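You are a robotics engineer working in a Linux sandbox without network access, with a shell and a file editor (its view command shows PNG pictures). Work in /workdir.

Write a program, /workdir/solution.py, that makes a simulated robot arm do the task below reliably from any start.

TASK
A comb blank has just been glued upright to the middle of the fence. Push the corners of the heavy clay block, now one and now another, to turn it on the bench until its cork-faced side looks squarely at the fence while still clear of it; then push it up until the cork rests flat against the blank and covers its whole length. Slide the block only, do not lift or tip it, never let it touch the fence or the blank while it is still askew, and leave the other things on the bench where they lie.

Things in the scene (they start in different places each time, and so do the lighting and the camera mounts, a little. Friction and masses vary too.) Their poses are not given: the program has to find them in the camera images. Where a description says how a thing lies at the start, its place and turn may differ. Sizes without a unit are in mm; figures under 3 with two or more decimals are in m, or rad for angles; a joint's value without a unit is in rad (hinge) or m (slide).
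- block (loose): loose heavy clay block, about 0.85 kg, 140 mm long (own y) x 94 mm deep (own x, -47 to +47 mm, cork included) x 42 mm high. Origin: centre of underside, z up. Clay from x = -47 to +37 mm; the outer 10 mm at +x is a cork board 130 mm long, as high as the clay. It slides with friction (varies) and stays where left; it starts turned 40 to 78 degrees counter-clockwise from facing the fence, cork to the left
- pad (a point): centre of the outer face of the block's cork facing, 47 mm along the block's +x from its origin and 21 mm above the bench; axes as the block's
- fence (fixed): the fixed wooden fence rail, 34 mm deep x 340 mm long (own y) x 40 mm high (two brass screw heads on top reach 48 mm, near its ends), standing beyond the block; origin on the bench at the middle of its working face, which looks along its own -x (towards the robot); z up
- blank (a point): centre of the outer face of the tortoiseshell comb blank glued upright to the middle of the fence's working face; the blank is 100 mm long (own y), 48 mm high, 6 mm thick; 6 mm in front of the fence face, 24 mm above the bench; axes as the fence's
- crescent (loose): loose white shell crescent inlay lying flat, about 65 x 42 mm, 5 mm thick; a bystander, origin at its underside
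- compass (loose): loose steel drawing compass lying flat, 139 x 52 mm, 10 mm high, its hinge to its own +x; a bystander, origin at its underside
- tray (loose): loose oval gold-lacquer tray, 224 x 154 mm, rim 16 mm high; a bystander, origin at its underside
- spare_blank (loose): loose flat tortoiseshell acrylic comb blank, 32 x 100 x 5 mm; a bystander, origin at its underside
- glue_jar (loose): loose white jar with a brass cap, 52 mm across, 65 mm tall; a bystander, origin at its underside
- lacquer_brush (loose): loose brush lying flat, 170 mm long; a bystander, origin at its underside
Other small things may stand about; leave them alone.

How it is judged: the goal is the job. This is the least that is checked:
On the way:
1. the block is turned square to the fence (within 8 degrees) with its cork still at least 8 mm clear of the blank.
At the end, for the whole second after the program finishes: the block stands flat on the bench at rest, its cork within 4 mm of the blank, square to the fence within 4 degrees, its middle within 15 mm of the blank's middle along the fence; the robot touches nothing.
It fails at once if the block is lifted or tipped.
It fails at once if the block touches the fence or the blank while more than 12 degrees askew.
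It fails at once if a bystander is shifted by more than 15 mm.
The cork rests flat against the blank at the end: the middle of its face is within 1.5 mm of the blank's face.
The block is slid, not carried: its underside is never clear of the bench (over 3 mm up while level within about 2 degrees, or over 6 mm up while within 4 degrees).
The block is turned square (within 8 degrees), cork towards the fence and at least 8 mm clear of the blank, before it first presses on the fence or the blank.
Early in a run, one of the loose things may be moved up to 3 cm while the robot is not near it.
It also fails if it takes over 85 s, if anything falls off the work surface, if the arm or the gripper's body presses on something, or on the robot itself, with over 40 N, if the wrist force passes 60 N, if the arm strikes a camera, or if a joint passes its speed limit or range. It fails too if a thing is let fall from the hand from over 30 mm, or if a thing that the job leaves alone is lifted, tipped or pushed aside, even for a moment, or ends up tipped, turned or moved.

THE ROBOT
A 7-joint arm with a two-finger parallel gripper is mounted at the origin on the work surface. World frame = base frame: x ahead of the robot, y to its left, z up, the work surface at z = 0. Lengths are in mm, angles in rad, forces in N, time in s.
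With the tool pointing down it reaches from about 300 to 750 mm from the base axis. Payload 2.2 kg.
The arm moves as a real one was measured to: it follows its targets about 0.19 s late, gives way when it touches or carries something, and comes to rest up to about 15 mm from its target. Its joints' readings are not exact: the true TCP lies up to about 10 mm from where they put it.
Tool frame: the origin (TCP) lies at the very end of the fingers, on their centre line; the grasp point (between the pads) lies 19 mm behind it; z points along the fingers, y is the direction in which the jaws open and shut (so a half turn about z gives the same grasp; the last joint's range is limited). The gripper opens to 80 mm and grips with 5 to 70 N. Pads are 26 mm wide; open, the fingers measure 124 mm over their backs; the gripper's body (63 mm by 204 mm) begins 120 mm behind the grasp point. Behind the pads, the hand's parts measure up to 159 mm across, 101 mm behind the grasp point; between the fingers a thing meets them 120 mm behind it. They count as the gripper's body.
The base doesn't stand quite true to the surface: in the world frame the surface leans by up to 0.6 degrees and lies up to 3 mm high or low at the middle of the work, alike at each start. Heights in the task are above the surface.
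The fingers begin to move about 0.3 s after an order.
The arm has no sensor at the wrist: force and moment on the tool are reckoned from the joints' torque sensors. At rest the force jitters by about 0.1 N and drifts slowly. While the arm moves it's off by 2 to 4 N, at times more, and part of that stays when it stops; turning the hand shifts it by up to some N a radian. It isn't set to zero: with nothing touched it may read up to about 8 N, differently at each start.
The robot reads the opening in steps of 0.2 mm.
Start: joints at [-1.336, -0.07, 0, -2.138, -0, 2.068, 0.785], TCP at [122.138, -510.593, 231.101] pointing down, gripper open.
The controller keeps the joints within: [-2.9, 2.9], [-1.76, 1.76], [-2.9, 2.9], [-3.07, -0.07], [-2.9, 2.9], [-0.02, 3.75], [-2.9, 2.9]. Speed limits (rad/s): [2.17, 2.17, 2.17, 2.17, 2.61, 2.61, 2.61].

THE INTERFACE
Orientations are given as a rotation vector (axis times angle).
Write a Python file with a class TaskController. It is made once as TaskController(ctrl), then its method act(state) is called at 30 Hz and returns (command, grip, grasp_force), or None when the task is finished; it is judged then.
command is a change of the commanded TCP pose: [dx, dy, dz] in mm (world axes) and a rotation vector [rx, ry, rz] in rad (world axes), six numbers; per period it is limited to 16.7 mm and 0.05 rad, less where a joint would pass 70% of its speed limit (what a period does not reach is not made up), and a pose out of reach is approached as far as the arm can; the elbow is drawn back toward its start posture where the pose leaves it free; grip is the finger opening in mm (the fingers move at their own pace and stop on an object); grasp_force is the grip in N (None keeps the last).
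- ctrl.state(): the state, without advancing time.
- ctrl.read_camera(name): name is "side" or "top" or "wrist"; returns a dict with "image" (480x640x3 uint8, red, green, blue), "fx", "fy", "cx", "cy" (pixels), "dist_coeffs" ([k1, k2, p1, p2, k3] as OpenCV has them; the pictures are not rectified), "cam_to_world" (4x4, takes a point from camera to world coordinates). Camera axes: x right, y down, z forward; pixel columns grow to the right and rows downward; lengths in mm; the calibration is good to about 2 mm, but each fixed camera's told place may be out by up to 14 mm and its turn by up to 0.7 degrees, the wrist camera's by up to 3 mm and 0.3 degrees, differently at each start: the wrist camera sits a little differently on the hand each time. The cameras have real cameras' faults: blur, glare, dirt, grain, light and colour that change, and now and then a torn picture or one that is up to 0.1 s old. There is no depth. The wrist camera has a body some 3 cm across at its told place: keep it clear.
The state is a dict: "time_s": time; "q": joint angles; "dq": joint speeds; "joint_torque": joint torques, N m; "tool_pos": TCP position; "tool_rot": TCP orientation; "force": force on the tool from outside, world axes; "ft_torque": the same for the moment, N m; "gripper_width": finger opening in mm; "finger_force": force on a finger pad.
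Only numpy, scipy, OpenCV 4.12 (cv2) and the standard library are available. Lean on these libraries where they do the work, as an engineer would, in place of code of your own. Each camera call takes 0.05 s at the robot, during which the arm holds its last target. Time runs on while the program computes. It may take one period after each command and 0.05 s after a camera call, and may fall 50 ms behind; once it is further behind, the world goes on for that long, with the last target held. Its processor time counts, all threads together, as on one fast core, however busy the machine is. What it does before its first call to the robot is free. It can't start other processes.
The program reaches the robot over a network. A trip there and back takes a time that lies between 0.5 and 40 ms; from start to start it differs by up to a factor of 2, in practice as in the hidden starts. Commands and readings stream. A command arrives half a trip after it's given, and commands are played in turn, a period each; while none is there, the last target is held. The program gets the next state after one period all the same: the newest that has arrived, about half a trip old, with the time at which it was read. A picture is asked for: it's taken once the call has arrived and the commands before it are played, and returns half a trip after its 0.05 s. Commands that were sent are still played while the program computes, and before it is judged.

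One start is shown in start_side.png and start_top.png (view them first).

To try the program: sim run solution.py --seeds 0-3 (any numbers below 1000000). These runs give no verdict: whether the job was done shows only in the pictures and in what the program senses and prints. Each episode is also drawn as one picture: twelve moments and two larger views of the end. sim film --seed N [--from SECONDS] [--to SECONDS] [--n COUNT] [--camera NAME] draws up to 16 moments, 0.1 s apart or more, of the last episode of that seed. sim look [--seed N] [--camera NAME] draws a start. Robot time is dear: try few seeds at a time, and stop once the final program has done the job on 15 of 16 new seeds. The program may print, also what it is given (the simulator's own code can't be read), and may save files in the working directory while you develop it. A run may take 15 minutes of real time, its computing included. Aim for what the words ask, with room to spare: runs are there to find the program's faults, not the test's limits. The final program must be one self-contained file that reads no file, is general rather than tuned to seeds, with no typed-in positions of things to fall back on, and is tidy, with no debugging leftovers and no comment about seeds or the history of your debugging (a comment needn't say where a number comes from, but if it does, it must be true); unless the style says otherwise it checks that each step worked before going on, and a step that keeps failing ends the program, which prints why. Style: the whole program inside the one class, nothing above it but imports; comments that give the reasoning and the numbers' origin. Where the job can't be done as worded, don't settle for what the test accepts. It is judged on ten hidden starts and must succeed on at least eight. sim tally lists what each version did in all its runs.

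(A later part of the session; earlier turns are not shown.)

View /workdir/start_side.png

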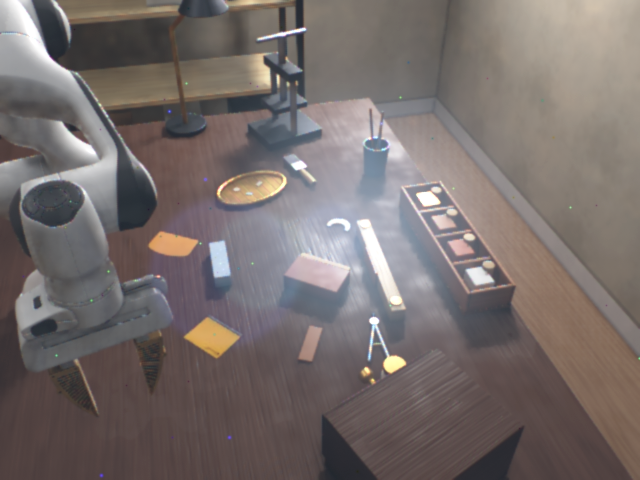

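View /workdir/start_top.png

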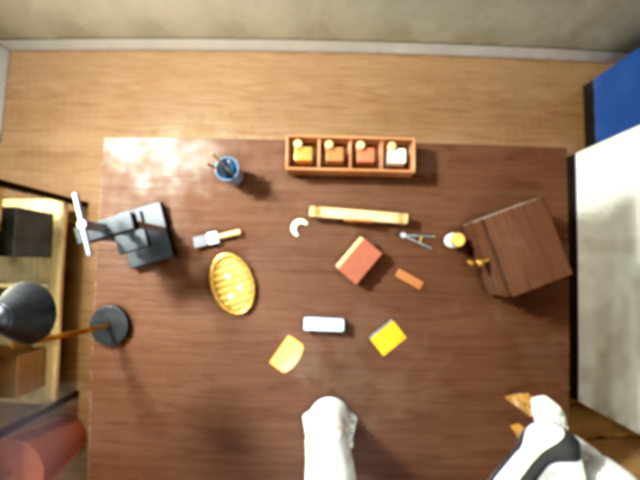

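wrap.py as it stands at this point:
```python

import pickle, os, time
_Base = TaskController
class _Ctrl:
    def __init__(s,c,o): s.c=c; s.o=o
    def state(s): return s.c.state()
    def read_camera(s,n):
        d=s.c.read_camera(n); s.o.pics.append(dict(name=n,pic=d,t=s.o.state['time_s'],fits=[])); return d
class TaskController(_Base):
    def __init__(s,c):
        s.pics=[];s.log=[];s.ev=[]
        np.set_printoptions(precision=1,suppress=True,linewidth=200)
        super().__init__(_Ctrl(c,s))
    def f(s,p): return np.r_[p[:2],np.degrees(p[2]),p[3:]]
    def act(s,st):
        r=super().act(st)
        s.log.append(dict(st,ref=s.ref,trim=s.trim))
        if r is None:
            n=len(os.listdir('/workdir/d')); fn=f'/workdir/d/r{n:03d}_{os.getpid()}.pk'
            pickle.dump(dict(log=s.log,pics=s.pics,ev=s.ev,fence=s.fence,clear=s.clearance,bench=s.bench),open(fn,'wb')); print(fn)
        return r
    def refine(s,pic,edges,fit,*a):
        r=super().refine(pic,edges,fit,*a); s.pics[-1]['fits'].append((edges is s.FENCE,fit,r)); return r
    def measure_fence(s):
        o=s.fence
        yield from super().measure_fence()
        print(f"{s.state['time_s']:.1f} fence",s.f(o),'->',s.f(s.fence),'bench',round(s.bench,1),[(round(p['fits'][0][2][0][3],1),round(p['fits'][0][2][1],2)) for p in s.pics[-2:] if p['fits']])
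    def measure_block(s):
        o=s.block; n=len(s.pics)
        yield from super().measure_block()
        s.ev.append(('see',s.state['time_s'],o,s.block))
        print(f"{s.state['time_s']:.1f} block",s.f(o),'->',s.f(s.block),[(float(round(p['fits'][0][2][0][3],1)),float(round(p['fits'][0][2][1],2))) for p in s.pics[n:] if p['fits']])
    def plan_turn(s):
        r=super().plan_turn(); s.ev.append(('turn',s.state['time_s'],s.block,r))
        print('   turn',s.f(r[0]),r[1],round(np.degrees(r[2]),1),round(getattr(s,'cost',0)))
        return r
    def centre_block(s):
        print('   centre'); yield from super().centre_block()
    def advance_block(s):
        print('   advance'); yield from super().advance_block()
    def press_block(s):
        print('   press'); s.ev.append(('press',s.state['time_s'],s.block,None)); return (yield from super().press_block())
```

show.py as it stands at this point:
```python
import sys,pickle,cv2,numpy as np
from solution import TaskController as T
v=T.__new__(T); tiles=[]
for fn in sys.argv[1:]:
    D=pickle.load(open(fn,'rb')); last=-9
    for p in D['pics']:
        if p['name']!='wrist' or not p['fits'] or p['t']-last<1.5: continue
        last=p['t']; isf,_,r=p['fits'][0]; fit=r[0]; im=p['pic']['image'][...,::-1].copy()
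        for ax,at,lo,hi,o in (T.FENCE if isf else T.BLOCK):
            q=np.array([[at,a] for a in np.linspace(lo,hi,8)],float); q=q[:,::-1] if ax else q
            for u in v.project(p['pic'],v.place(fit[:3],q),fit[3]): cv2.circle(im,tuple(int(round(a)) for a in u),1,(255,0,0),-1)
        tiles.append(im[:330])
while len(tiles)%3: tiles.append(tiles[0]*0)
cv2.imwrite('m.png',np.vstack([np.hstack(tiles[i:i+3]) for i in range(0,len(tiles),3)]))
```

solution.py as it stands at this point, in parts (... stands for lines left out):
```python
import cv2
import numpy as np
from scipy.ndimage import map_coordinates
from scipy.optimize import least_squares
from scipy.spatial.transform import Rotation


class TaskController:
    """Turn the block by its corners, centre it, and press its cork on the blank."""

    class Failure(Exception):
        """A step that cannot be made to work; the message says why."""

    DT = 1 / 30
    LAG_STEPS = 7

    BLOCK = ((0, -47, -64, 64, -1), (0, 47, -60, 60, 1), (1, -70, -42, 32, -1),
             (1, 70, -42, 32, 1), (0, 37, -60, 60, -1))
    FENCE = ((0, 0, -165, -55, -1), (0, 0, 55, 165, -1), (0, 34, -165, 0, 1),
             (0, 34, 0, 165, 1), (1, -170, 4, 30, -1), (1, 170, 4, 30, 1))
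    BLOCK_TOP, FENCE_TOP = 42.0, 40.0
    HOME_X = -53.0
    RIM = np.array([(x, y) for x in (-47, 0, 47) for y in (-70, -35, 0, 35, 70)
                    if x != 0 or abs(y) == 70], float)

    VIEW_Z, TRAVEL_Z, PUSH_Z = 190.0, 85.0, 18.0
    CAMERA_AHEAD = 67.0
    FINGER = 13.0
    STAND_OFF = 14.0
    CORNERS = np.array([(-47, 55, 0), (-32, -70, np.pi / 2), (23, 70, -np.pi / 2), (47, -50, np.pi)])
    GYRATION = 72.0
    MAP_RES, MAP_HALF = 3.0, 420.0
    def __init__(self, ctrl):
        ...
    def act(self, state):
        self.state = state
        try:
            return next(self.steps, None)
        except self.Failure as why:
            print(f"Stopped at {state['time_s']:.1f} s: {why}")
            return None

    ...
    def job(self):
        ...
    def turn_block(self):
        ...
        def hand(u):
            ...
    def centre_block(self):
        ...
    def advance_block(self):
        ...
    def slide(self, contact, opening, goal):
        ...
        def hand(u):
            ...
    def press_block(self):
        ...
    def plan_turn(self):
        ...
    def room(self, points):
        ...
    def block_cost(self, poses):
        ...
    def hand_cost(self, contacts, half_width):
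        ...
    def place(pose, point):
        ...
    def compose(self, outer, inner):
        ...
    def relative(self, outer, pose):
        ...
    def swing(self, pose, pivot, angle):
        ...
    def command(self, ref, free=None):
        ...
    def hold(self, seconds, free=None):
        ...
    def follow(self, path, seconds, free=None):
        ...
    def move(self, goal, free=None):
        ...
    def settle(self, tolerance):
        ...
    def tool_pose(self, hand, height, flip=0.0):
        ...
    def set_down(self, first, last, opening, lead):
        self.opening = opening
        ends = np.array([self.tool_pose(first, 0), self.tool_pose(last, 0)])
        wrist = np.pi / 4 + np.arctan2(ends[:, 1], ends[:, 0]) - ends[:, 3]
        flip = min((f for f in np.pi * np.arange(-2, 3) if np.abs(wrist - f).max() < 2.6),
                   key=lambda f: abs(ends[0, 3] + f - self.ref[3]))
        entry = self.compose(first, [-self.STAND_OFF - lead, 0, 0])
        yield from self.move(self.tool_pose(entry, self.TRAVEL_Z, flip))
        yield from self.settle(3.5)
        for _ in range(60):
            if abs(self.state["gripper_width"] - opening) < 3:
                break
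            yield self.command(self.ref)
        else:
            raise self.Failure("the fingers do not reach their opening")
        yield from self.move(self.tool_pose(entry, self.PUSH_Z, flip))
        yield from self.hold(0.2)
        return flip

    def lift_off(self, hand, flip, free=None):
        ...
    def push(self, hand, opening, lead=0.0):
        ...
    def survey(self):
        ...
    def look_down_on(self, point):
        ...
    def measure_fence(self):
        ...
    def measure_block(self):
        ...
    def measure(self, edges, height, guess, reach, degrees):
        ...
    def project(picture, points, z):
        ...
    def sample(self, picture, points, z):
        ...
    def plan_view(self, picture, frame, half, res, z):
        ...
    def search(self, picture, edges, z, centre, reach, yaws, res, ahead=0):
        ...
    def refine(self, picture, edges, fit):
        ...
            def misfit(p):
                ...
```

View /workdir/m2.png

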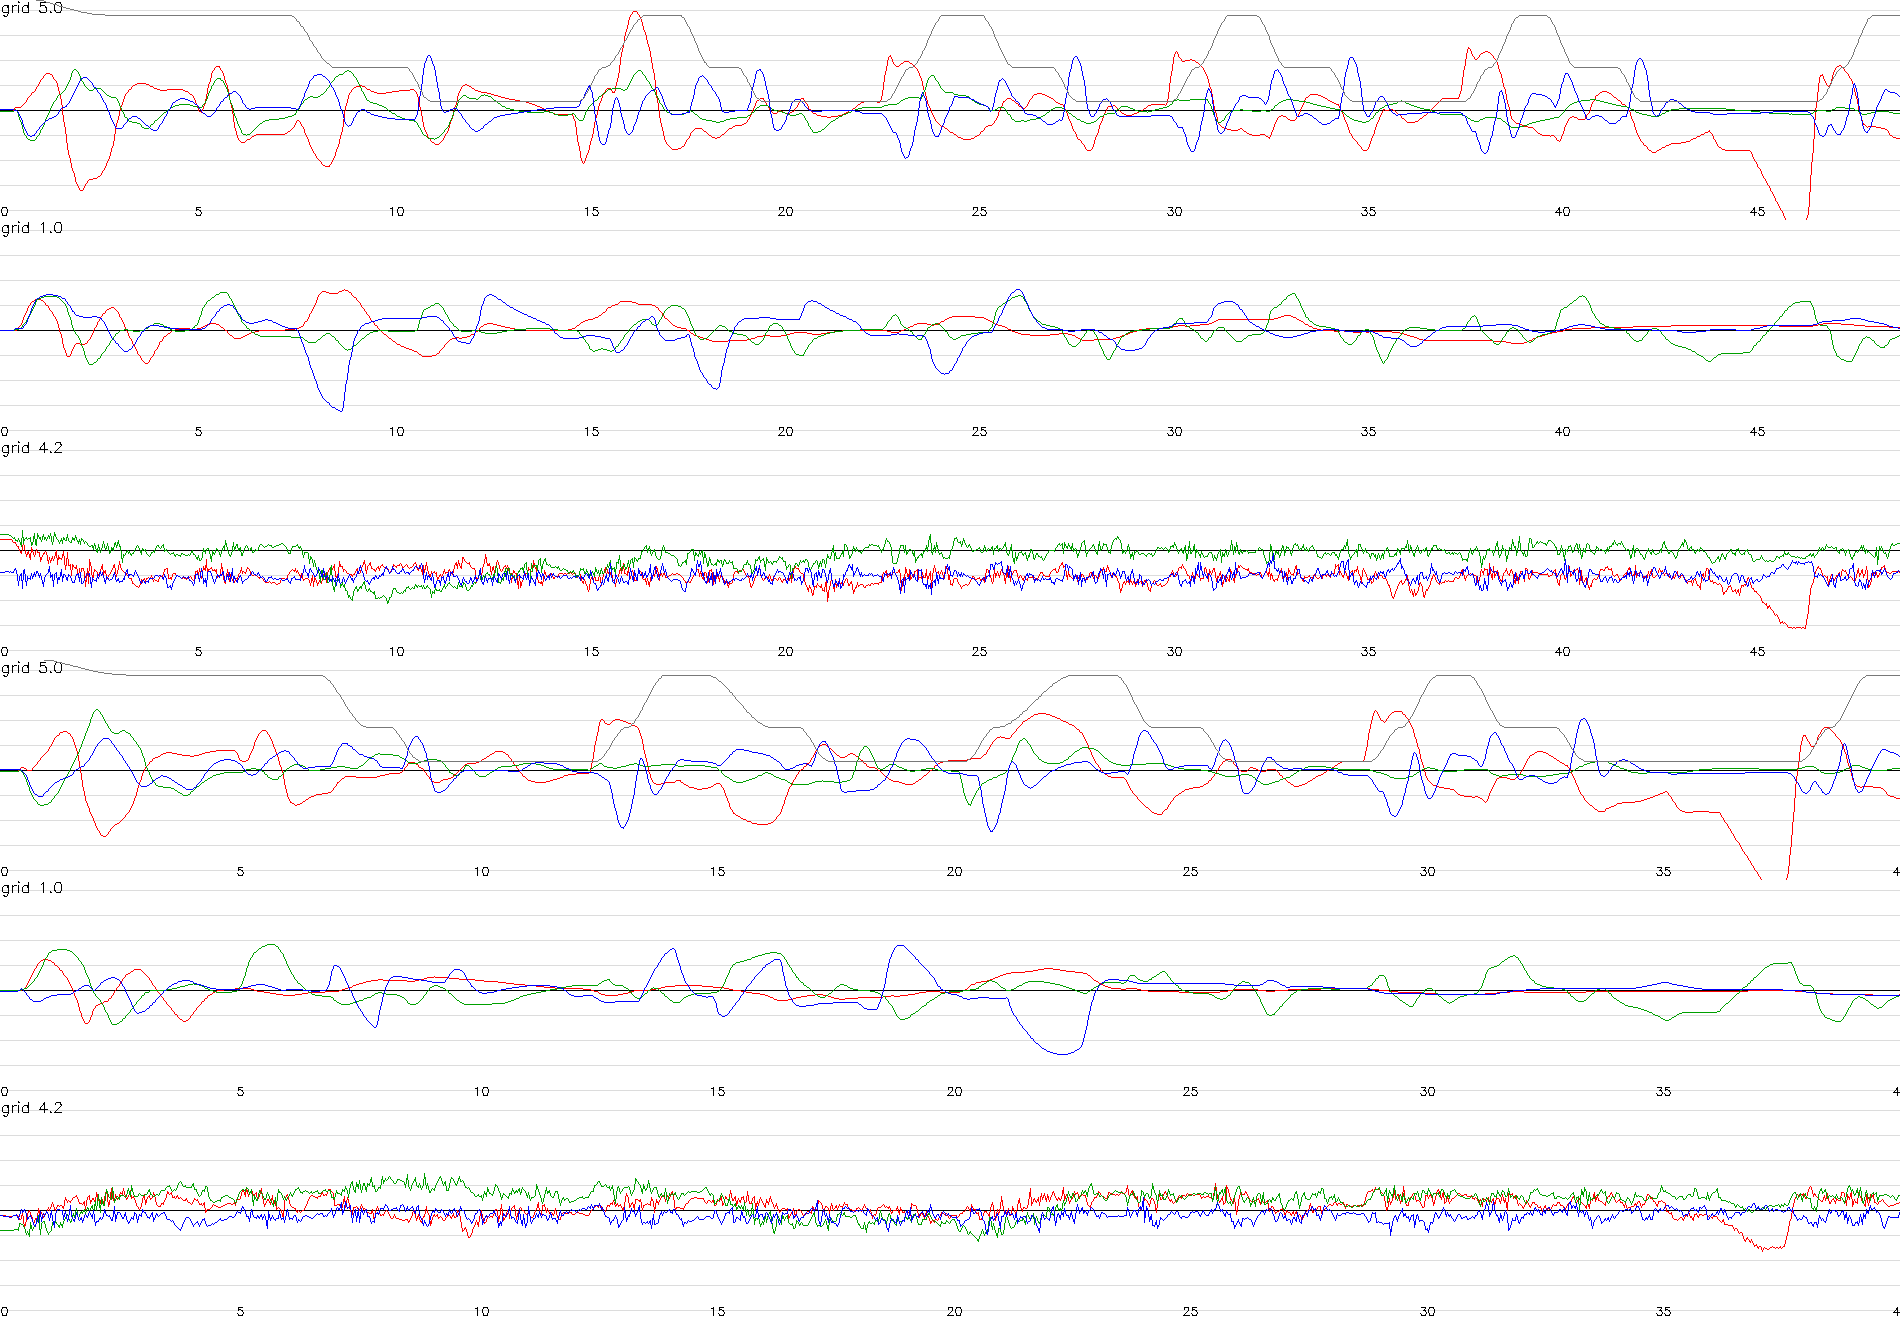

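```bash
cd /workdir; cat > solution.py <<'E'
import cv2
import numpy as np
from scipy.ndimage import map_coordinates
from scipy.optimize import least_squares
from scipy.spatial.transform import Rotation


class TaskController:
    """Turn the block by its corners, centre it, and press its cork on the blank.

    The top camera finds the things roughly. The wrist camera then measures the
    fence once and the block after every push, always from the same height and
    hand yaw, so that most of the arm's and the camera's errors cancel between
    the two. Each push is chosen afresh from the last measurement.

    Plane poses are (x, y, yaw) in mm and rad. self.fence is in the world frame;
    the block, the hand's paths and the bystander map are in the fence's frame
    (x into the fence, y along it). Steps are generators of commands.
    """

    class Failure(Exception):
        """A step that cannot be made to work; the message says why."""

    DT = 1 / 30
    LAG_STEPS = 7       # the arm's 0.19 s plus the network's trip, in periods
    LAST_START = 75.0   # a push and a look take up to 10 s, and 85 s are allowed

    # Edges of the top faces, from the task's sizes and stopping short of the corners:
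    # (axis of the normal, place on that axis, from, to, sign towards the outside).
    # The block's last edge is the cork/clay seam; the fence's front skips the blank.
    BLOCK = ((0, -47, -64, 64, -1), (0, 47, -60, 60, 1), (1, -70, -42, 32, -1),
             (1, 70, -42, 32, 1), (0, 37, -60, 60, -1))
    FENCE = ((0, 0, -165, -55, -1), (0, 0, 55, 165, -1), (0, 34, -165, 0, 1),
             (0, 34, 0, 165, 1), (1, -170, 4, 30, -1), (1, 170, 4, 30, 1))
    BLOCK_TOP, FENCE_TOP = 42.0, 40.0
    BLANK_X = -6.0
    HOME_X = BLANK_X - 47   # the block's x with its cork on the blank
    RIM = np.array([(x, y) for x in (-47, 0, 47) for y in (-70, -35, 0, 35, 70)
                    if x != 0 or abs(y) == 70], float)

    VIEW_Z = 190.0        # the whole block, or the whole fence, fits in the wrist picture
    TRAVEL_Z = 90.0       # over the 65 mm jar, the tallest thing near the work
    PUSH_Z = 21.0         # half the block's height, and over the flat bystanders
    CAMERA_AHEAD = 67.0   # the wrist camera's told place along the tool's x
    FINGER = 13.0         # pushes use the fingers' flat sides, half a pad from the TCP
    STAND_OFF = 18.0      # the hand was seen to stray some 8 mm sideways on its way down

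    # Contacts (x, y, inward normal) that turn the block clockwise, one per corner,
    # about 15 mm in from the face's end so that the fingers stay on it.
    # Their mirror images in y turn it back after an overshoot.
    CORNERS = np.array([(-47, 55, 0), (-32, -70, np.pi / 2), (23, 70, -np.pi / 2), (47, -50, np.pi)])
    # Friction moment over friction force for the sliding block, fitted to trial pushes.
    FRICTION_RADIUS = 53.0

    MAP_RES, MAP_HALF = 3.0, 420.0   # bystander map: cells about a top-camera pixel wide

    def __init__(self, ctrl):
        cv2.setNumThreads(1)
        self.ctrl = ctrl
        self.state = ctrl.state()
        self.sent_pos = np.array(self.state["tool_pos"], float)
        self.sent_rot = Rotation.from_rotvec(self.state["tool_rot"])
        axis = self.sent_rot.apply([1, 0, 0])
        self.ref = np.r_[self.sent_pos, np.arctan2(axis[1], axis[0])]   # x, y, z, yaw; tool down
        self.history = [self.ref] * self.LAG_STEPS
        self.trim = np.zeros(6)
        self.opening = 0.0
        self.bench = 0.0
        self.fence = self.block = self.clearance = None
        self.last_corner = np.zeros(2)
        self.rng = np.random.default_rng(0)
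        self.steps = self.job()

    def act(self, state):
        self.state = state
        try:
            return next(self.steps, None)
        except self.Failure as why:
            print(f"Stopped at {state['time_s']:.1f} s: {why}")
            return None

    # ---------------------------------------------------------------- the job

    def job(self):
        yield from self.survey()
        yield from self.measure_fence()
        picture = yield from self.measure_block()
        self.update_map(picture)
        pressed, idle = False, 0
        while True:
            before = x, y, skew = self.block
            gap = self.HOME_X - x
            found = f"gap {gap:.1f} mm, {y:.1f} mm off centre, {np.degrees(skew):.1f} deg askew"
            # Contact is known by feel; the picture, good to about 1 mm, has to agree.
            # The cork overhangs the blank by 15 mm each side, so 10 mm off still covers it.
            if pressed and abs(gap) < 2.5 and abs(y) < 10 and abs(skew) < np.radians(2):
                print(f"Done: {found}")
                return
            if idle >= 3:
                raise self.Failure(f"three pushes running did not move the block ({found})")
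            if self.state["time_s"] > self.LAST_START:
                raise self.Failure(f"no time for another push ({found})")
            pressed = False
            # Two spread fingers take out the last 5 degrees, and can steer the block
            # sideways by a fifth of the way it still has to go to its halt before the blank.
            if abs(skew) > np.radians(5):
                yield from self.turn_block()
            elif abs(self.squared([-47, 0, 0])[1]) > 6 + 0.2 * max(gap - 22, 0):
                yield from self.centre_block()
            elif gap > 22:
                yield from self.advance_block()
            else:
                pressed = yield from self.press_block()
            yield from self.measure_block()
            moved = np.linalg.norm((self.block - before) * [1, 1, 70])
            idle = idle + 1 if moved < 2 else 0

    def turn_block(self):
        """Push one corner, the shut fingers riding along the arc the block is expected to take."""
        contact, pivot, angle = self.plan_turn()
        self.last_corner = np.sign(contact[:2])
        start = self.block
        yield from self.push(lambda u: self.swing(start, pivot, angle * u), contact, 0.0)

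    def centre_block(self):
        """Slide the block along the fence; a 42 mm opening keeps both fingers on the clay."""
        side = np.sign(self.squared([-47, 0, 0])[1])
        contact = np.array([0, 70 * side, -side * np.pi / 2])
        start = self.squared(contact)
        yield from self.push(lambda u: start * [1, 1 - u, 0], contact, 42.0)

    def advance_block(self):
        """Bring the block square and centred to a halt 15 mm from the blank, for a last look."""
        contact = np.array([-47.0, 0, 0])
        start, goal = self.squared(contact), np.array([self.HOME_X - 15, 0, 0])
        yield from self.push(lambda u: start + u * (goal - start), contact, 80.0)

    def press_block(self):
        """Push with spread fingers until the block stops; return whether that was felt."""
        contact = np.array([-47.0, 0, 0])
        start = self.squared(contact)
        first, last = self.hand_at(start, contact), self.hand_at([self.HOME_X, start[1], 0], contact)
        if not (yield from self.set_down(first, last, 80.0)):
            return False
        ahead = np.r_[np.cos(self.fence[2]), np.sin(self.fence[2]), 0]
        entry = self.ref
        at_rest = np.array(self.state["force"])
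        trace, felt = [], False
        # The arm gives about 0.4 N per mm, so aiming 55 mm too far presses with some 20 N
        # at most. Sliding the block takes about 3 N; 10 N with the hand still is the blank.
        way = (self.tool_pose(last, self.PUSH_Z) - entry)[:3] @ ahead + 55
        for travel in np.arange(0, way, 20 * self.DT):
            yield self.command(entry + np.r_[travel * ahead, 0], free=ahead)
            trace.append((self.state["tool_pos"] @ ahead, (at_rest - self.state["force"]) @ ahead))
            place, force = np.array(trace[-9:]).T
            if len(trace) >= 9 and np.ptp(place) < 0.6 and force.mean() > 10:
                felt = True
                break
        yield from self.lift_off(last)
        self.block = np.array([self.HOME_X, start[1], 0])
        return felt

    def squared(self, contact):
        """The block's pose once two fingers have squared it about the middle of the pushed face."""
        return np.r_[self.place(self.block, contact) - contact[:2], 0]

    # ---------------------------------------------------------------- planning

    def plan_turn(self):
        """Return (contact, pivot, angle) of the first push of the best series that squares the block.

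        A push also shifts the block, each corner in another direction, so random series of
        one to four pushes are tried on a model and rated for room and for where they end.
        In the model (quasi-static sliding) a force with lever arm a about the block's middle
        swings it about a pivot FRICTION_RADIUS^2 / a away, on the other side of the middle.
        The weights are chosen by judgement; a push costs 10, as much as ending 10 mm off centre.
        """
        skew = self.block[2]
        mirror = np.sign(skew)
        best_cost, best = np.inf, None
        for count in (1, 2, 3, 4):
            n = 150 if count == 1 else 2500
            pose = np.tile(self.block, (n, 1))
            shares = self.rng.dirichlet(np.full(count, 3.0), n)
            cost = np.full(n, 10.0 * count)
            if abs(skew) > np.radians(30):
                cost += 100 * (shares[:, 0] > 0.7)   # a large turn is shared between corners
            corner = self.last_corner
            for k in range(count):
                contact = self.CORNERS[self.rng.integers(4, size=n)] * [1, mirror, mirror]
                cost += 30 * (np.sign(contact[:, :2]) == corner).all(1)
                corner = np.sign(contact[:, :2])
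                # Leaning the force by up to 15 degrees needs a finger friction of only 0.27.
                heading = contact[:, 2] + mirror * np.radians(self.rng.uniform(-5, 15, n))
                force = np.c_[np.cos(heading), np.sin(heading)]
                arm = contact[:, 0] * force[:, 1] - contact[:, 1] * force[:, 0]
                pivot = np.c_[-force[:, 1], force[:, 0]] * (self.FRICTION_RADIUS ** 2 / arm)[:, None]
                angle = -skew * shares[:, k]
                if k == 0:
                    first = contact, pivot, angle
                # The model's error grows with the turn, and matters most in the last push.
                cost += 0.04 * np.maximum(np.degrees(abs(angle)) - (20 if k == count - 1 else 35), 0) ** 2
                for u in (0.0, 0.5, 1.0):
                    now = self.swing(pose, pivot, angle * u)
                    cost += self.hand_cost(self.compose(now, contact), 20)
                    if u > 0:
                        cost += self.block_cost(now)
                pose = now
            gap = self.HOME_X - pose[:, 0]
            cost += abs(pose[:, 1]) + 0.5 * np.maximum(45 - gap, 0)
            cost += self.hand_cost(self.compose(pose, [-47, 0, 0]), 60)
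            i = np.argmin(cost)
            if cost[i] < best_cost:
                best_cost, best = cost[i], tuple(part[i] for part in first)
        contact, pivot, angle = best
        path = np.array([self.swing(self.block, pivot, angle * u) for u in (0.0, 0.5, 1.0)])
        rooms = np.array(self.room(self.place(path[:, None], self.RIM)))
        if (rooms.min(1) < np.minimum(rooms[:, 0] - 2, 6)).any():
            raise self.Failure("no room to turn the block without touching something")
        return best

    def room(self, points):
        """Least distance from each set of points to the bystanders, and to the blank's plane."""
        cell = (points + self.MAP_HALF) / self.MAP_RES
        things = map_coordinates(self.clearance, [cell[..., 1], cell[..., 0]], order=0, mode="nearest")
        return things.min(-1), self.BLANK_X - points[..., 0].max(-1)

    def block_cost(self, poses):
        things, fence = self.room(self.place(poses[:, None], self.RIM))
        return 0.03 * np.maximum(45 - things, 0) ** 2 + 0.3 * np.maximum(26 - fence, 0) ** 2

    def hand_cost(self, contacts, half_width):
        """Cost of the patch behind a contact in which the fingers come down and back off."""
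        back = -2 * self.FINGER - self.STAND_OFF
        outline = np.array([(x, y) for x in (0, back) for y in (-half_width, 0, half_width)])
        things, fence = self.room(self.place(contacts[:, None], outline))
        return 0.03 * np.maximum(25 - things, 0) ** 2 + 0.3 * np.maximum(18 - fence, 0) ** 2

    # ---------------------------------------------------------------- plane geometry

    @staticmethod
    def place(pose, point):
        """Take points from the frame of a pose to its parent frame; both may be arrays."""
        pose, point = np.asarray(pose, float), np.asarray(point, float)
        c, s = np.cos(pose[..., 2]), np.sin(pose[..., 2])
        x, y = point[..., 0], point[..., 1]
        return np.stack([pose[..., 0] + c * x - s * y, pose[..., 1] + s * x + c * y], -1)

    def compose(self, outer, inner):
        outer, inner = np.asarray(outer, float), np.asarray(inner, float)
        return np.concatenate([self.place(outer, inner), outer[..., 2:] + inner[..., 2:]], -1)

    def inverse(self, pose):
        return self.compose([0, 0, -pose[2]], [-pose[0], -pose[1], 0])

    def swing(self, pose, pivot, angle):
        """Turn a pose about a pivot given in its own frame."""
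        turned = np.concatenate([pivot, np.asarray(angle)[..., None]], -1)
        return self.compose(self.compose(pose, turned), -turned * [1, 1, 0])

    def hand_at(self, block, contact):
        """The TCP's pose, yaw along the push, with the fingers' sides on a contact."""
        return self.compose(self.compose(block, contact), [-self.FINGER, 0, 0])

    def tool_pose(self, hand, height):
        """World x, y, z and yaw for a hand pose in the fence's frame."""
        x, y, yaw = self.compose(self.fence, hand)
        return np.array([x, y, self.bench + height, yaw])

    # ---------------------------------------------------------------- motion

    def command(self, ref, free=None):
        """One period's command towards a reference pose.

        The arm is soft and sticks up to 15 mm short, so its error against the reference of
        one lag ago is integrated into a trim. The gain of 2.2/s is well damped at that lag;
        it fades in fast moves, whose error is passing. Along `free` the arm is left to give.
        """
        due = self.history.pop(0)
        self.history.append(ref)
        down_due, down_ref = Rotation.from_euler("xz", [[np.pi, due[3]], [np.pi, ref[3]]])
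        error = np.r_[due[:3] - self.state["tool_pos"],
                      (down_due * Rotation.from_rotvec(self.state["tool_rot"]).inv()).as_rotvec()]
        if free is not None:
            error[:3] -= free * (error[:3] @ free)
        speed = np.linalg.norm((ref - due) * [1, 1, 1, 200]) / (self.LAG_STEPS * self.DT)
        gain = 2.2 / (1 + (speed / 100) ** 2)
        bound = np.array([30, 30, 30, 0.08, 0.08, 0.08])
        self.trim = np.clip(self.trim + gain * self.DT * error, -bound, bound)
        move = ref[:3] + self.trim[:3] - self.sent_pos
        spin = (Rotation.from_rotvec(self.trim[3:]) * down_ref * self.sent_rot.inv()).as_rotvec()
        move /= max(1, np.linalg.norm(move) / 16)   # just inside the limits per period
        spin /= max(1, np.linalg.norm(spin) / 0.048)
        self.sent_pos = self.sent_pos + move
        self.sent_rot = Rotation.from_rotvec(spin) * self.sent_rot
        self.ref = ref
        return np.r_[move, spin], self.opening, 20.0

    def hold(self, seconds):
        for _ in range(round(seconds / self.DT)):
            yield self.command(self.ref)

    def wait_for(self, condition, seconds):
        """Hold the reference until the condition is met; return whether it was."""
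        for _ in range(round(seconds / self.DT)):
            if condition():
                return True
            yield self.command(self.ref)
        return False

    def miss(self):
        return self.ref[:3] - self.state["tool_pos"]

    def follow(self, path, seconds):
        """Run through path(0..1), easing in and out; the peak speed is 1.5 times the mean."""
        for u in np.linspace(0, 1, round(seconds / self.DT) + 1)[1:]:
            yield self.command(path(u * u * (3 - 2 * u)))

    def move(self, goal):
        """Move straight, under the limits per period and at no more than about 1 m/s^2."""
        start = self.ref
        way = goal - start
        length = np.linalg.norm(way[:3])
        seconds = max(0.3, length / 300, np.sqrt(length / 160), abs(way[3]) / 0.95)
        yield from self.follow(lambda u: start + u * way, seconds)

    def set_down(self, first, last, opening):
        """Lower the fingers behind the first pose of a push; return whether they got down."""
        self.opening = opening
        entry = self.tool_pose(self.compose(first, [-self.STAND_OFF, 0, 0]), self.TRAVEL_Z)
        # Either side of the fingers can push. Take the nearer half turn that keeps the
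        # last joint (45 degrees + bearing - yaw, with the tool down) 0.3 rad inside its range.
        ends = np.array([entry, self.tool_pose(last, 0)])
        joint = np.pi / 4 + np.arctan2(ends[:, 1], ends[:, 0]) - ends[:, 3]
        entry[3] += min((f for f in np.pi * np.arange(-2, 3) if abs(joint - f).max() < 2.6),
                        key=lambda f: abs(entry[3] + f - self.ref[3]))
        yield from self.move(entry)
        yield from self.hold(0.3)
        if not (yield from self.wait_for(lambda: np.linalg.norm(self.miss()) < 5, 2.5)):
            return False
        if not (yield from self.wait_for(lambda: abs(self.state["gripper_width"] - opening) < 3, 2.0)):
            raise self.Failure("the fingers do not reach their opening")
        yield from self.move(entry - [0, 0, self.TRAVEL_Z - self.PUSH_Z, 0])
        yield from self.hold(0.2)
        # Fingers that landed on the block would stay 21 mm high.
        if (yield from self.wait_for(lambda: abs(self.miss()[2]) < 8, 0.4)):
            return True
        yield from self.move(entry)
        return False

    def lift_off(self, hand):
        """Back off until the hand has really left the block, so as not to drag it up; then rise."""
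        yaw = self.fence[2] + hand[2]
        back = -np.array([np.cos(yaw), np.sin(yaw), 0])
        touching = np.array(self.state["tool_pos"])
        for _ in range(60):
            yield self.command(self.ref + np.r_[50 * self.DT * back, 0], free=back)
            if (self.state["tool_pos"] - touching) @ back > 3:
                break
        else:
            raise self.Failure("the hand does not come away from the block")
        # The trim takes over what stiction holds back; the lag adds some 10 mm more.
        yield from self.move(self.ref + [0, 0, self.TRAVEL_Z - self.PUSH_Z, 0])

    def push(self, block_path, contact, opening):
        """Push at a contact so as to take the block along block_path(0..1)."""
        first, last = (self.hand_at(block_path(u), contact) for u in (0.0, 1.0))
        if not (yield from self.set_down(first, last, opening)):
            return
        flip = np.array([0, 0, 0, self.ref[3] - self.tool_pose(first, 0)[3]])

        def tool_path(u):
            return self.tool_pose(self.hand_at(block_path(u), contact), self.PUSH_Z) + flip

        entry, touch = self.ref, tool_path(0.0)
        yield from self.follow(lambda u: entry + u * (touch - entry), 0.6)
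        # At about 50 mm/s the block stops when the fingers do.
        yield from self.follow(tool_path, 0.5 + np.linalg.norm((last - first)[:2]) / 55)
        yield from self.hold(0.5)
        yield from self.lift_off(last)
        self.block = block_path(1.0)

    # ---------------------------------------------------------------- seeing

    def agreed(self, camera, locate, tolerance):
        """Take pictures until two give the same answer, since one may be torn or stale.

        locate(picture) returns a vector or None. Returns (mean answer, picture), or None.
        """
        answers = []
        for _ in range(5):
            picture = self.ctrl.read_camera(camera)
            answer = locate(picture)
            if answer is not None:
                for earlier in answers:
                    if (abs(answer - earlier) <= tolerance).all():
                        return (answer + earlier) / 2, picture
                answers.append(answer)
            yield from self.hold(0.1)
        return None

    def survey(self):
        """Find the block, the fence and the bystanders from above, before the arm hides them."""

        def locate(picture):
            # The block is sought over the arm's reach (300 to 750 mm), turned as the task
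            # says plus 25 degrees either way for the fence's own turn. The fence is then
            # sought 85 to 195 mm beyond it, from the block's half diagonal outwards, which
            # keeps other long pale things further back from being taken for it.
            block = self.search(picture, self.BLOCK, self.BLOCK_TOP, [525, 0], 225,
                                np.radians(np.arange(15, 104, 3)), 2.5)
            if block is None:
                return None
            fence = self.search(picture, self.FENCE, self.FENCE_TOP, block[:2], 55,
                                block[2] - np.radians(np.arange(30, 89, 1.5)), 3.0, ahead=140)
            return None if fence is None else np.r_[block, fence]

        result = yield from self.agreed("top", locate, [8, 8, 0.11] * 2)
        if result is None:
            raise self.Failure("the top camera does not show the block and the fence")
        poses, picture = result
        self.fence = poses[3:]
        self.block = self.compose(self.inverse(self.fence), poses[:3])
        self.clearance = self.distance_to(self.bystanders(picture))

    def bystanders(self, picture):
        """Map cells that are brighter than the bench around them, less the block and the fence."""
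        view, grid = self.plan_view(picture, self.fence, self.MAP_HALF, self.MAP_RES, self.bench + 10)
        view = cv2.GaussianBlur(view, (0, 0), 1.0)
        excess = view - cv2.medianBlur(view.astype(np.uint8), 61)
        pixels = self.project(picture, self.place(self.fence, grid), self.bench + 10)
        in_view = ((pixels > 0) & (pixels < picture["image"].shape[1::-1])).all(2)
        things = in_view & (excess.max(2) > max(18, 5 * np.median(abs(excess[in_view].mean(1)))))
        # The margins cover blur and the parallax of the two tall tops.
        things &= (abs(self.place(self.inverse(self.block), grid)) > [47 + 16, 70 + 16]).any(2)
        return things & ((grid[..., 0] < -20) | (abs(grid[..., 1]) > 190))

    def distance_to(self, things):
        return self.MAP_RES * cv2.distanceTransform((~things).astype(np.uint8), cv2.DIST_L2, 5)

    def update_map(self, picture):
        """Add the new place of a thing moved since the survey, as the wrist camera sees it.

        It moves by 30 mm at most, so anything further from a known thing is glare.
        The fingers hide the bench from about 100 mm behind the block's middle.
        """
        ticks = np.linspace(-self.MAP_HALF, self.MAP_HALF, len(self.clearance))
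        moved = self.bystanders(picture) & (self.clearance < 33) & (ticks > self.block[0] - 90)
        self.clearance = self.distance_to(moved | (self.clearance == 0))

    def measure_fence(self):
        """Measure the fence, and from its apparent length the bench's height as the arm reckons it."""
        fit, _ = yield from self.measure("fence", self.FENCE, self.FENCE_TOP, np.zeros(3), 6)
        self.fence, self.bench = fit[:3], fit[3] - self.FENCE_TOP
        # The task allows for 10 mm in the arm, 3 in the camera and some 5 in the bench.
        if abs(self.bench) > 18:
            raise self.Failure(f"the fence's size puts the bench at {self.bench:.0f} mm")

    def measure_block(self):
        fit, picture = yield from self.measure("block", self.BLOCK, self.BLOCK_TOP, self.block, 36)
        self.block = self.compose(self.inverse(self.fence), fit[:3])
        return picture

    def measure(self, name, edges, height, expected, degrees):
        """Look straight down on a thing; return its world (x, y, yaw, z of its top) and the picture.

        From above its middle the sides are hidden and the outline is that of the top face.
        The search covers 54 mm each way: the top camera's error plus a move of 30 mm.
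        """
        guess = self.compose(self.fence, expected)
        yaws = guess[2] + np.radians(np.arange(-degrees, degrees + 1, 1.5))
        top = self.bench + height

        def locate(picture):
            pose = self.search(picture, edges, top, guess[:2], 54, yaws, 1.5)
            return None if pose is None else self.refine(picture, edges, np.r_[pose, top])

        # A thing that cannot be made out is tried from aside, which moves glare and dirt off it.
        spot = expected[:2]
        for aside in (0, 20, -20):
            eye = np.array([spot[0], spot[1] + aside])
            yield from self.move(self.tool_pose([eye[0] - self.CAMERA_AHEAD, eye[1], 0], self.VIEW_Z))
            yield from self.hold(0.3)
            yield from self.wait_for(lambda: abs(self.state["dq"]).max() < 0.04, 1.0)
            result = yield from self.agreed("wrist", locate, [1.5, 1.5, 0.015, 5])
            if result is not None:
                guess = result[0][:3]
                spot = self.place(self.inverse(self.fence), guess)
                if np.linalg.norm(spot - eye) < 45:
                    return result
        raise self.Failure(f"the wrist camera cannot make out the {name}")

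    @staticmethod
    def project(picture, points, z):
        """Pixels of world points (..., 2) at height z, by OpenCV's lens model.

        Written out because cv2.projectPoints, which also builds a Jacobian, is slow on whole grids.
        """
        to_world = np.asarray(picture["cam_to_world"])
        flat = points.reshape(-1, 2)
        p = (np.c_[flat, np.full(len(flat), z)] - to_world[:3, 3]) @ to_world[:3, :3]
        x, y = p[:, 0] / p[:, 2], p[:, 1] / p[:, 2]
        k1, k2, p1, p2, k3 = picture["dist_coeffs"]
        r = np.minimum(x * x + y * y, 1.6)   # beyond the picture's corners the polynomial folds back
        radial = 1 + r * (k1 + r * (k2 + r * k3))
        u = picture["fx"] * (x * radial + 2 * p1 * x * y + p2 * (r + 2 * x * x)) + picture["cx"]
        v = picture["fy"] * (y * radial + 2 * p2 * x * y + p1 * (r + 2 * y * y)) + picture["cy"]
        return np.stack([u, v], -1).reshape(points.shape)

    def sample(self, picture, points, z):
        image = cv2.GaussianBlur(picture["image"].astype(np.float32), (0, 0), 0.8)
        pixels = self.project(picture, points, z).astype(np.float32)
        return cv2.remap(image, pixels, None, cv2.INTER_LINEAR, borderMode=cv2.BORDER_REPLICATE)

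    def plan_view(self, picture, frame, half, res, z):
        """The picture laid out on the plane at height z (columns x, rows y of `frame`), and its grid."""
        ticks = np.arange(-int(half / res), int(half / res) + 1) * res
        grid = np.stack(np.meshgrid(ticks, ticks), -1)
        return self.sample(picture, self.place(frame, grid), z), grid

    def search(self, picture, edges, z, centre, reach, yaws, res, ahead=0):
        """The pose at which an outline best meets colour steps, or None if it does nowhere.

        Places within `reach` of a point `ahead` of the centre (along the outline's own x)
        are tried. Colours change too much with the light to be trusted, so only steps count.
        They are averaged along each edge, which cancels grain, and the edges' logarithms
        are added, so that one strong line cannot stand in for a whole outline.
        """
        size = ahead + max(np.hypot(at, max(-lo, hi)) for _, at, lo, hi, _ in edges)
        view, _ = self.plan_view(picture, np.r_[centre, 0], 1.2 * (reach + size) + 4 * res, res, z)
        n, m = len(view) // 2, int(reach / res)
        ones = np.ones(3, np.float32)
        best_score, best = 1.7, None   # a mean step of 4.5 grey levels per cell
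        for yaw in yaws:
            turned = cv2.warpAffine(view, cv2.getRotationMatrix2D((n, n), np.degrees(yaw), 1),
                                    view.shape[:2], borderMode=cv2.BORDER_REPLICATE)
            score = 0
            for axis, at, lo, hi, outward in edges:
                k = int((hi - lo) / res / 2)
                i = n + round((at + ahead * (1 - axis)) / res)
                j = n + round(((lo + hi) / 2 + ahead * axis) / res)
                image = turned.swapaxes(0, 1) if axis else turned
                strip = image[j - m - k:j + m + k + 1, i - m - 1:i + m + 2]
                mean = cv2.blur(np.ascontiguousarray(strip), (1, 2 * k + 1))[k:-k]
                step = (mean[:, 2:] - mean[:, :-2]) / 2
                if edges is self.FENCE:   # the pale fence is brighter than the bench
                    strength = np.maximum(-outward * (step @ ones), 0)
                else:
                    strength = np.sqrt((step * step) @ ones)
                score = score + np.log1p(strength.T if axis else strength) / len(edges)
            _, peak, _, (u, v) = cv2.minMaxLoc(score)
            if peak > best_score:
                best_score = peak
                best = self.compose([*centre, yaw], [ahead + (u - m) * res, (v - m) * res, 0])
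        return best

    def refine(self, picture, edges, fit):
        """Fit (x, y, yaw, z) to the strongest colour step across the outline every 8 mm.

        Returns None unless half of those points end within 1.2 mm (about a pixel and a half).
        """
        points, normals = [], []
        for axis, at, lo, hi, outward in edges:
            for along in np.linspace(lo + 3, hi - 3, max(4, (hi - lo) // 8)):
                points.append((along, at) if axis else (at, along))
                normals.append((0, outward) if axis else (outward, 0))
        points, normals = np.array(points, float), np.array(normals, float)
        tangents = normals[:, ::-1]
        eye = np.asarray(picture["cam_to_world"])[:3, 3]

        def misfit(p, rays):
            local = self.place(self.inverse(p), eye[:2] + rays * (eye[2] - p[3]))
            return ((local - points) * normals).sum(1)

        for width in (5.5, 3.5):   # well short of the 10 mm between the cork's two edges
            offsets = np.arange(-width, width + 0.01, 0.25)
            probe = points[:, None] + offsets[:, None] * normals[:, None]
            band = probe[:, None] + np.arange(-3, 4)[:, None, None] * tangents[:, None, None]
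            world = self.place(fit[:3], band).reshape(len(points), -1, 2)
            profile = self.sample(picture, world, fit[3]).reshape(*band.shape[:3], 3).mean(1)
            step = np.linalg.norm(profile[:, 4:] - profile[:, :-4], axis=2)
            peak = step.argmax(1)
            found = (peak > 0) & (peak < step.shape[1] - 1) & (step.max(1) > 3)
            if found.mean() < 0.5:
                return None
            seen = self.place(fit[:3], points + offsets[peak + 2, None] * normals)
            rays = (seen - eye[:2]) / (eye[2] - fit[3])
            fit = least_squares(lambda p: misfit(p, rays)[found], fit,
                                loss="cauchy", f_scale=0.7, x_scale=[1, 1, 0.01, 3]).x
        return fit if np.mean(found & (abs(misfit(fit, rays)) < 1.2)) >= 0.5 else None
E
python3 - <<'E'
s=open('/workdir/wrap.py').read()
s=s.replace("[(round(p['fits'][0][2][0][3],1),round(p['fits'][0][2][1],2)) for p in s.pics[-2:] if p['fits']]","s.zs(n)").replace("[(float(round(p['fits'][0][2][0][3],1)),float(round(p['fits'][0][2][1],2))) for p in s.pics[n:] if p['fits']])","s.zs(n)); return r")
s=s.replace("o=s.fence\n","o=s.fence; n=len(s.pics)\n").replace("        yield from super().measure_block()","        r=yield from super().measure_block()")
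s=s.replace(",round(getattr(s,'cost',0))","")
s+='''    def zs(s,n): return [None if not p['fits'] or p['fits'][0][2] is None else float(round(p['fits'][0][2][3],1)) for p in s.pics[n:]]
    def set_down(s,*a):
        r=yield from super().set_down(*a)
        if not r: print('   SET DOWN FAILED',s.miss())
        return r
'''
open('/workdir/wrap.py','w').write(s)
s=open('/workdir/show.py').read().replace("or not p['fits']","or not p['fits'] or p['fits'][0][2] is None").replace("fit=r[0]","fit=r")
open('/workdir/show.py','w').write(s)
E
mkdir -p old; mv d/* old/; cat solution.py wrap.py > dev.py; sim run dev.py --seeds 9,11,31,18 || true
```

```text
seed 9: ran (41.88 s, 0.48 s of it while the program computed)
  peaks (forces smoothed over 0.04 s; joint_speed as a share of its limit): {'wrist_N': 10.82, 'joint_speed': 0.66}
  printed:
    4.2 fence [695.8 -73.3   6. ] -> [683.5 -92.3   7.1] bench -5.0 [35.1, 34.9]
    6.2 block [-131.   33.   78.] -> [-132.7   32.    74.6] [31.3, 31.9]
       turn [-32. -70.  90.] [60.9 12.3] -43.8
    15.5 block [-174.5   52.3   30.7] -> [-168.5   53.4   29.4] [31.9, 31.6]
       turn [ 23.  70. -90.] [-111.7   -3.4] -29.4
    24.8 block [-152.5   -1.     0. ] -> [-149.6   -1.2    0.2] [32.0, 31.5]
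       advance
    32.6 block [-68.   0.   0.] -> [-65.3   1.1  -0.4] [31.9, 32.1]
       press
    40.5 block [-53.    1.4   0. ] -> [-54.1   2.8   0. ] [30.9, 30.2]
    Done: gap 1.1 mm, 2.8 mm off centre, 0.0 deg askew
    /workdir/d/r002_7632.pk
seed 11: ran (39.99 s, 0.4 s of it while the program computed)
  peaks (forces smoothed over 0.04 s; joint_speed as a share of its limit): {'wrist_N': 10.39, 'joint_speed': 0.51}
  printed:
    4.2 fence [646.4  17.2  -9. ] -> [662.1   9.  -10. ] bench -7.1 [32.9, 32.9]
    6.7 block [-149.   33.   42.] -> [-149.8   33.1   45.1] [29.3, 29.2]
       turn [-47.  55.   0.] [  1.  -50.2] -27.0
    14.1 block [-130.1   45.8   18.1] -> [-132.3   42.7   17.2] [30.1, 30.4]
       turn [ 23.  70. -90.] [-143.     6.9] -17.2
    23.3 block [-127.9   -0.     0. ] -> [-130.9   -3.3    1.7] [29.8, 29.1]
       advance
    30.6 block [-68.   0.   0.] -> [-66.4   1.5   0.1] [29.0, 28.3]
       press
    38.5 block [-53.    1.4   0. ] -> [-52.7  -2.1   0.4] [29.0, 29.3]
    Done: gap -0.3 mm, -2.1 mm off centre, 0.4 deg askew
    /workdir/d/r001_7636.pk
seed 31: ran (38.13 s, 0.54 s of it while the program computed)
  peaks (forces smoothed over 0.04 s; joint_speed as a share of its limit): {'wrist_N': 10.97, 'joint_speed': 0.46}
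  printed:
    4.2 fence [ 741.5 -119.7    0. ] -> [ 727.3 -140.6   -0.2] bench -5.1 [35.1, 34.8]
    6.1 block [-137.  -27.   45.] -> [-136.1  -20.7   47. ] [31.9, 31.6]
       turn [-32. -70.  90.] [57.8 13.7] -27.5
    14.5 block [-156.6   -1.3   19.5] -> [-151.4   -6.    17.5] [35.5, 35.6]
       turn [-47.  55.   0.] [ 10.6 -42. ] -17.5
    21.6 block [-139.3   -0.8    0. ] -> [-140.1   -2.4   -0.3] [34.8, 35.0]
       advance
    29.0 block [-68.   0.   0.] -> [-64.1   1.4  -0.8] [35.0, 31.8]
       press
    36.7 block [-53.    2.1   0. ] -> [-54.1   1.9  -0.3] [32.4, 32.4]
    Done: gap 1.1 mm, 1.9 mm off centre, -0.3 deg askew
    /workdir/d/r000_7635.pk
seed 18: ran (42.1 s, 0.47 s of it while the program computed)
  peaks (forces smoothed over 0.04 s; joint_speed as a share of its limit): {'wrist_N': 11.8, 'joint_speed': 0.5}
  printed:
    4.5 fence [678.6  70.6 -10.5] -> [677.9  51.2  -9. ] bench -4.2 [35.9, 35.7]
    6.9 block [-119.     6.    61.5] -> [-126.3    9.4   61.8] [30.5, 30.7]
       turn [-32. -70.  90.] [63.  11.3] -37.7
    15.4 block [-159.4   34.2   24.1] -> [-155.1   31.5   22.1] [32.6, 32.5]
       turn [ 23.  70. -90.] [-86.4 -11.8] -22.1
    24.8 block [-144.3   -0.1    0. ] -> [-151.9   -1.5    1.6] [32.4, 32.6]
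       advance
    32.5 block [-68.   0.   0.] -> [-66.3   0.8  -0.7] [32.6, 32.8]
       press
    40.7 block [-53.    1.4   0. ] -> [-53.7  -1.8  -0. ] [31.4, 31.7]
    Done: gap 0.7 mm, -1.8 mm off centre, -0.0 deg askew
    /workdir/d/r003_7642.pk
seed 9 drawn, picture: /workdir/pics/film_7_9.png
seed 11 drawn, picture: /workdir/pics/film_7_11.png
seed 18 drawn, picture: /workdir/pics/film_7_18.png
seed 31 drawn, picture: /workdir/pics/film_7_31.png
4 run
```

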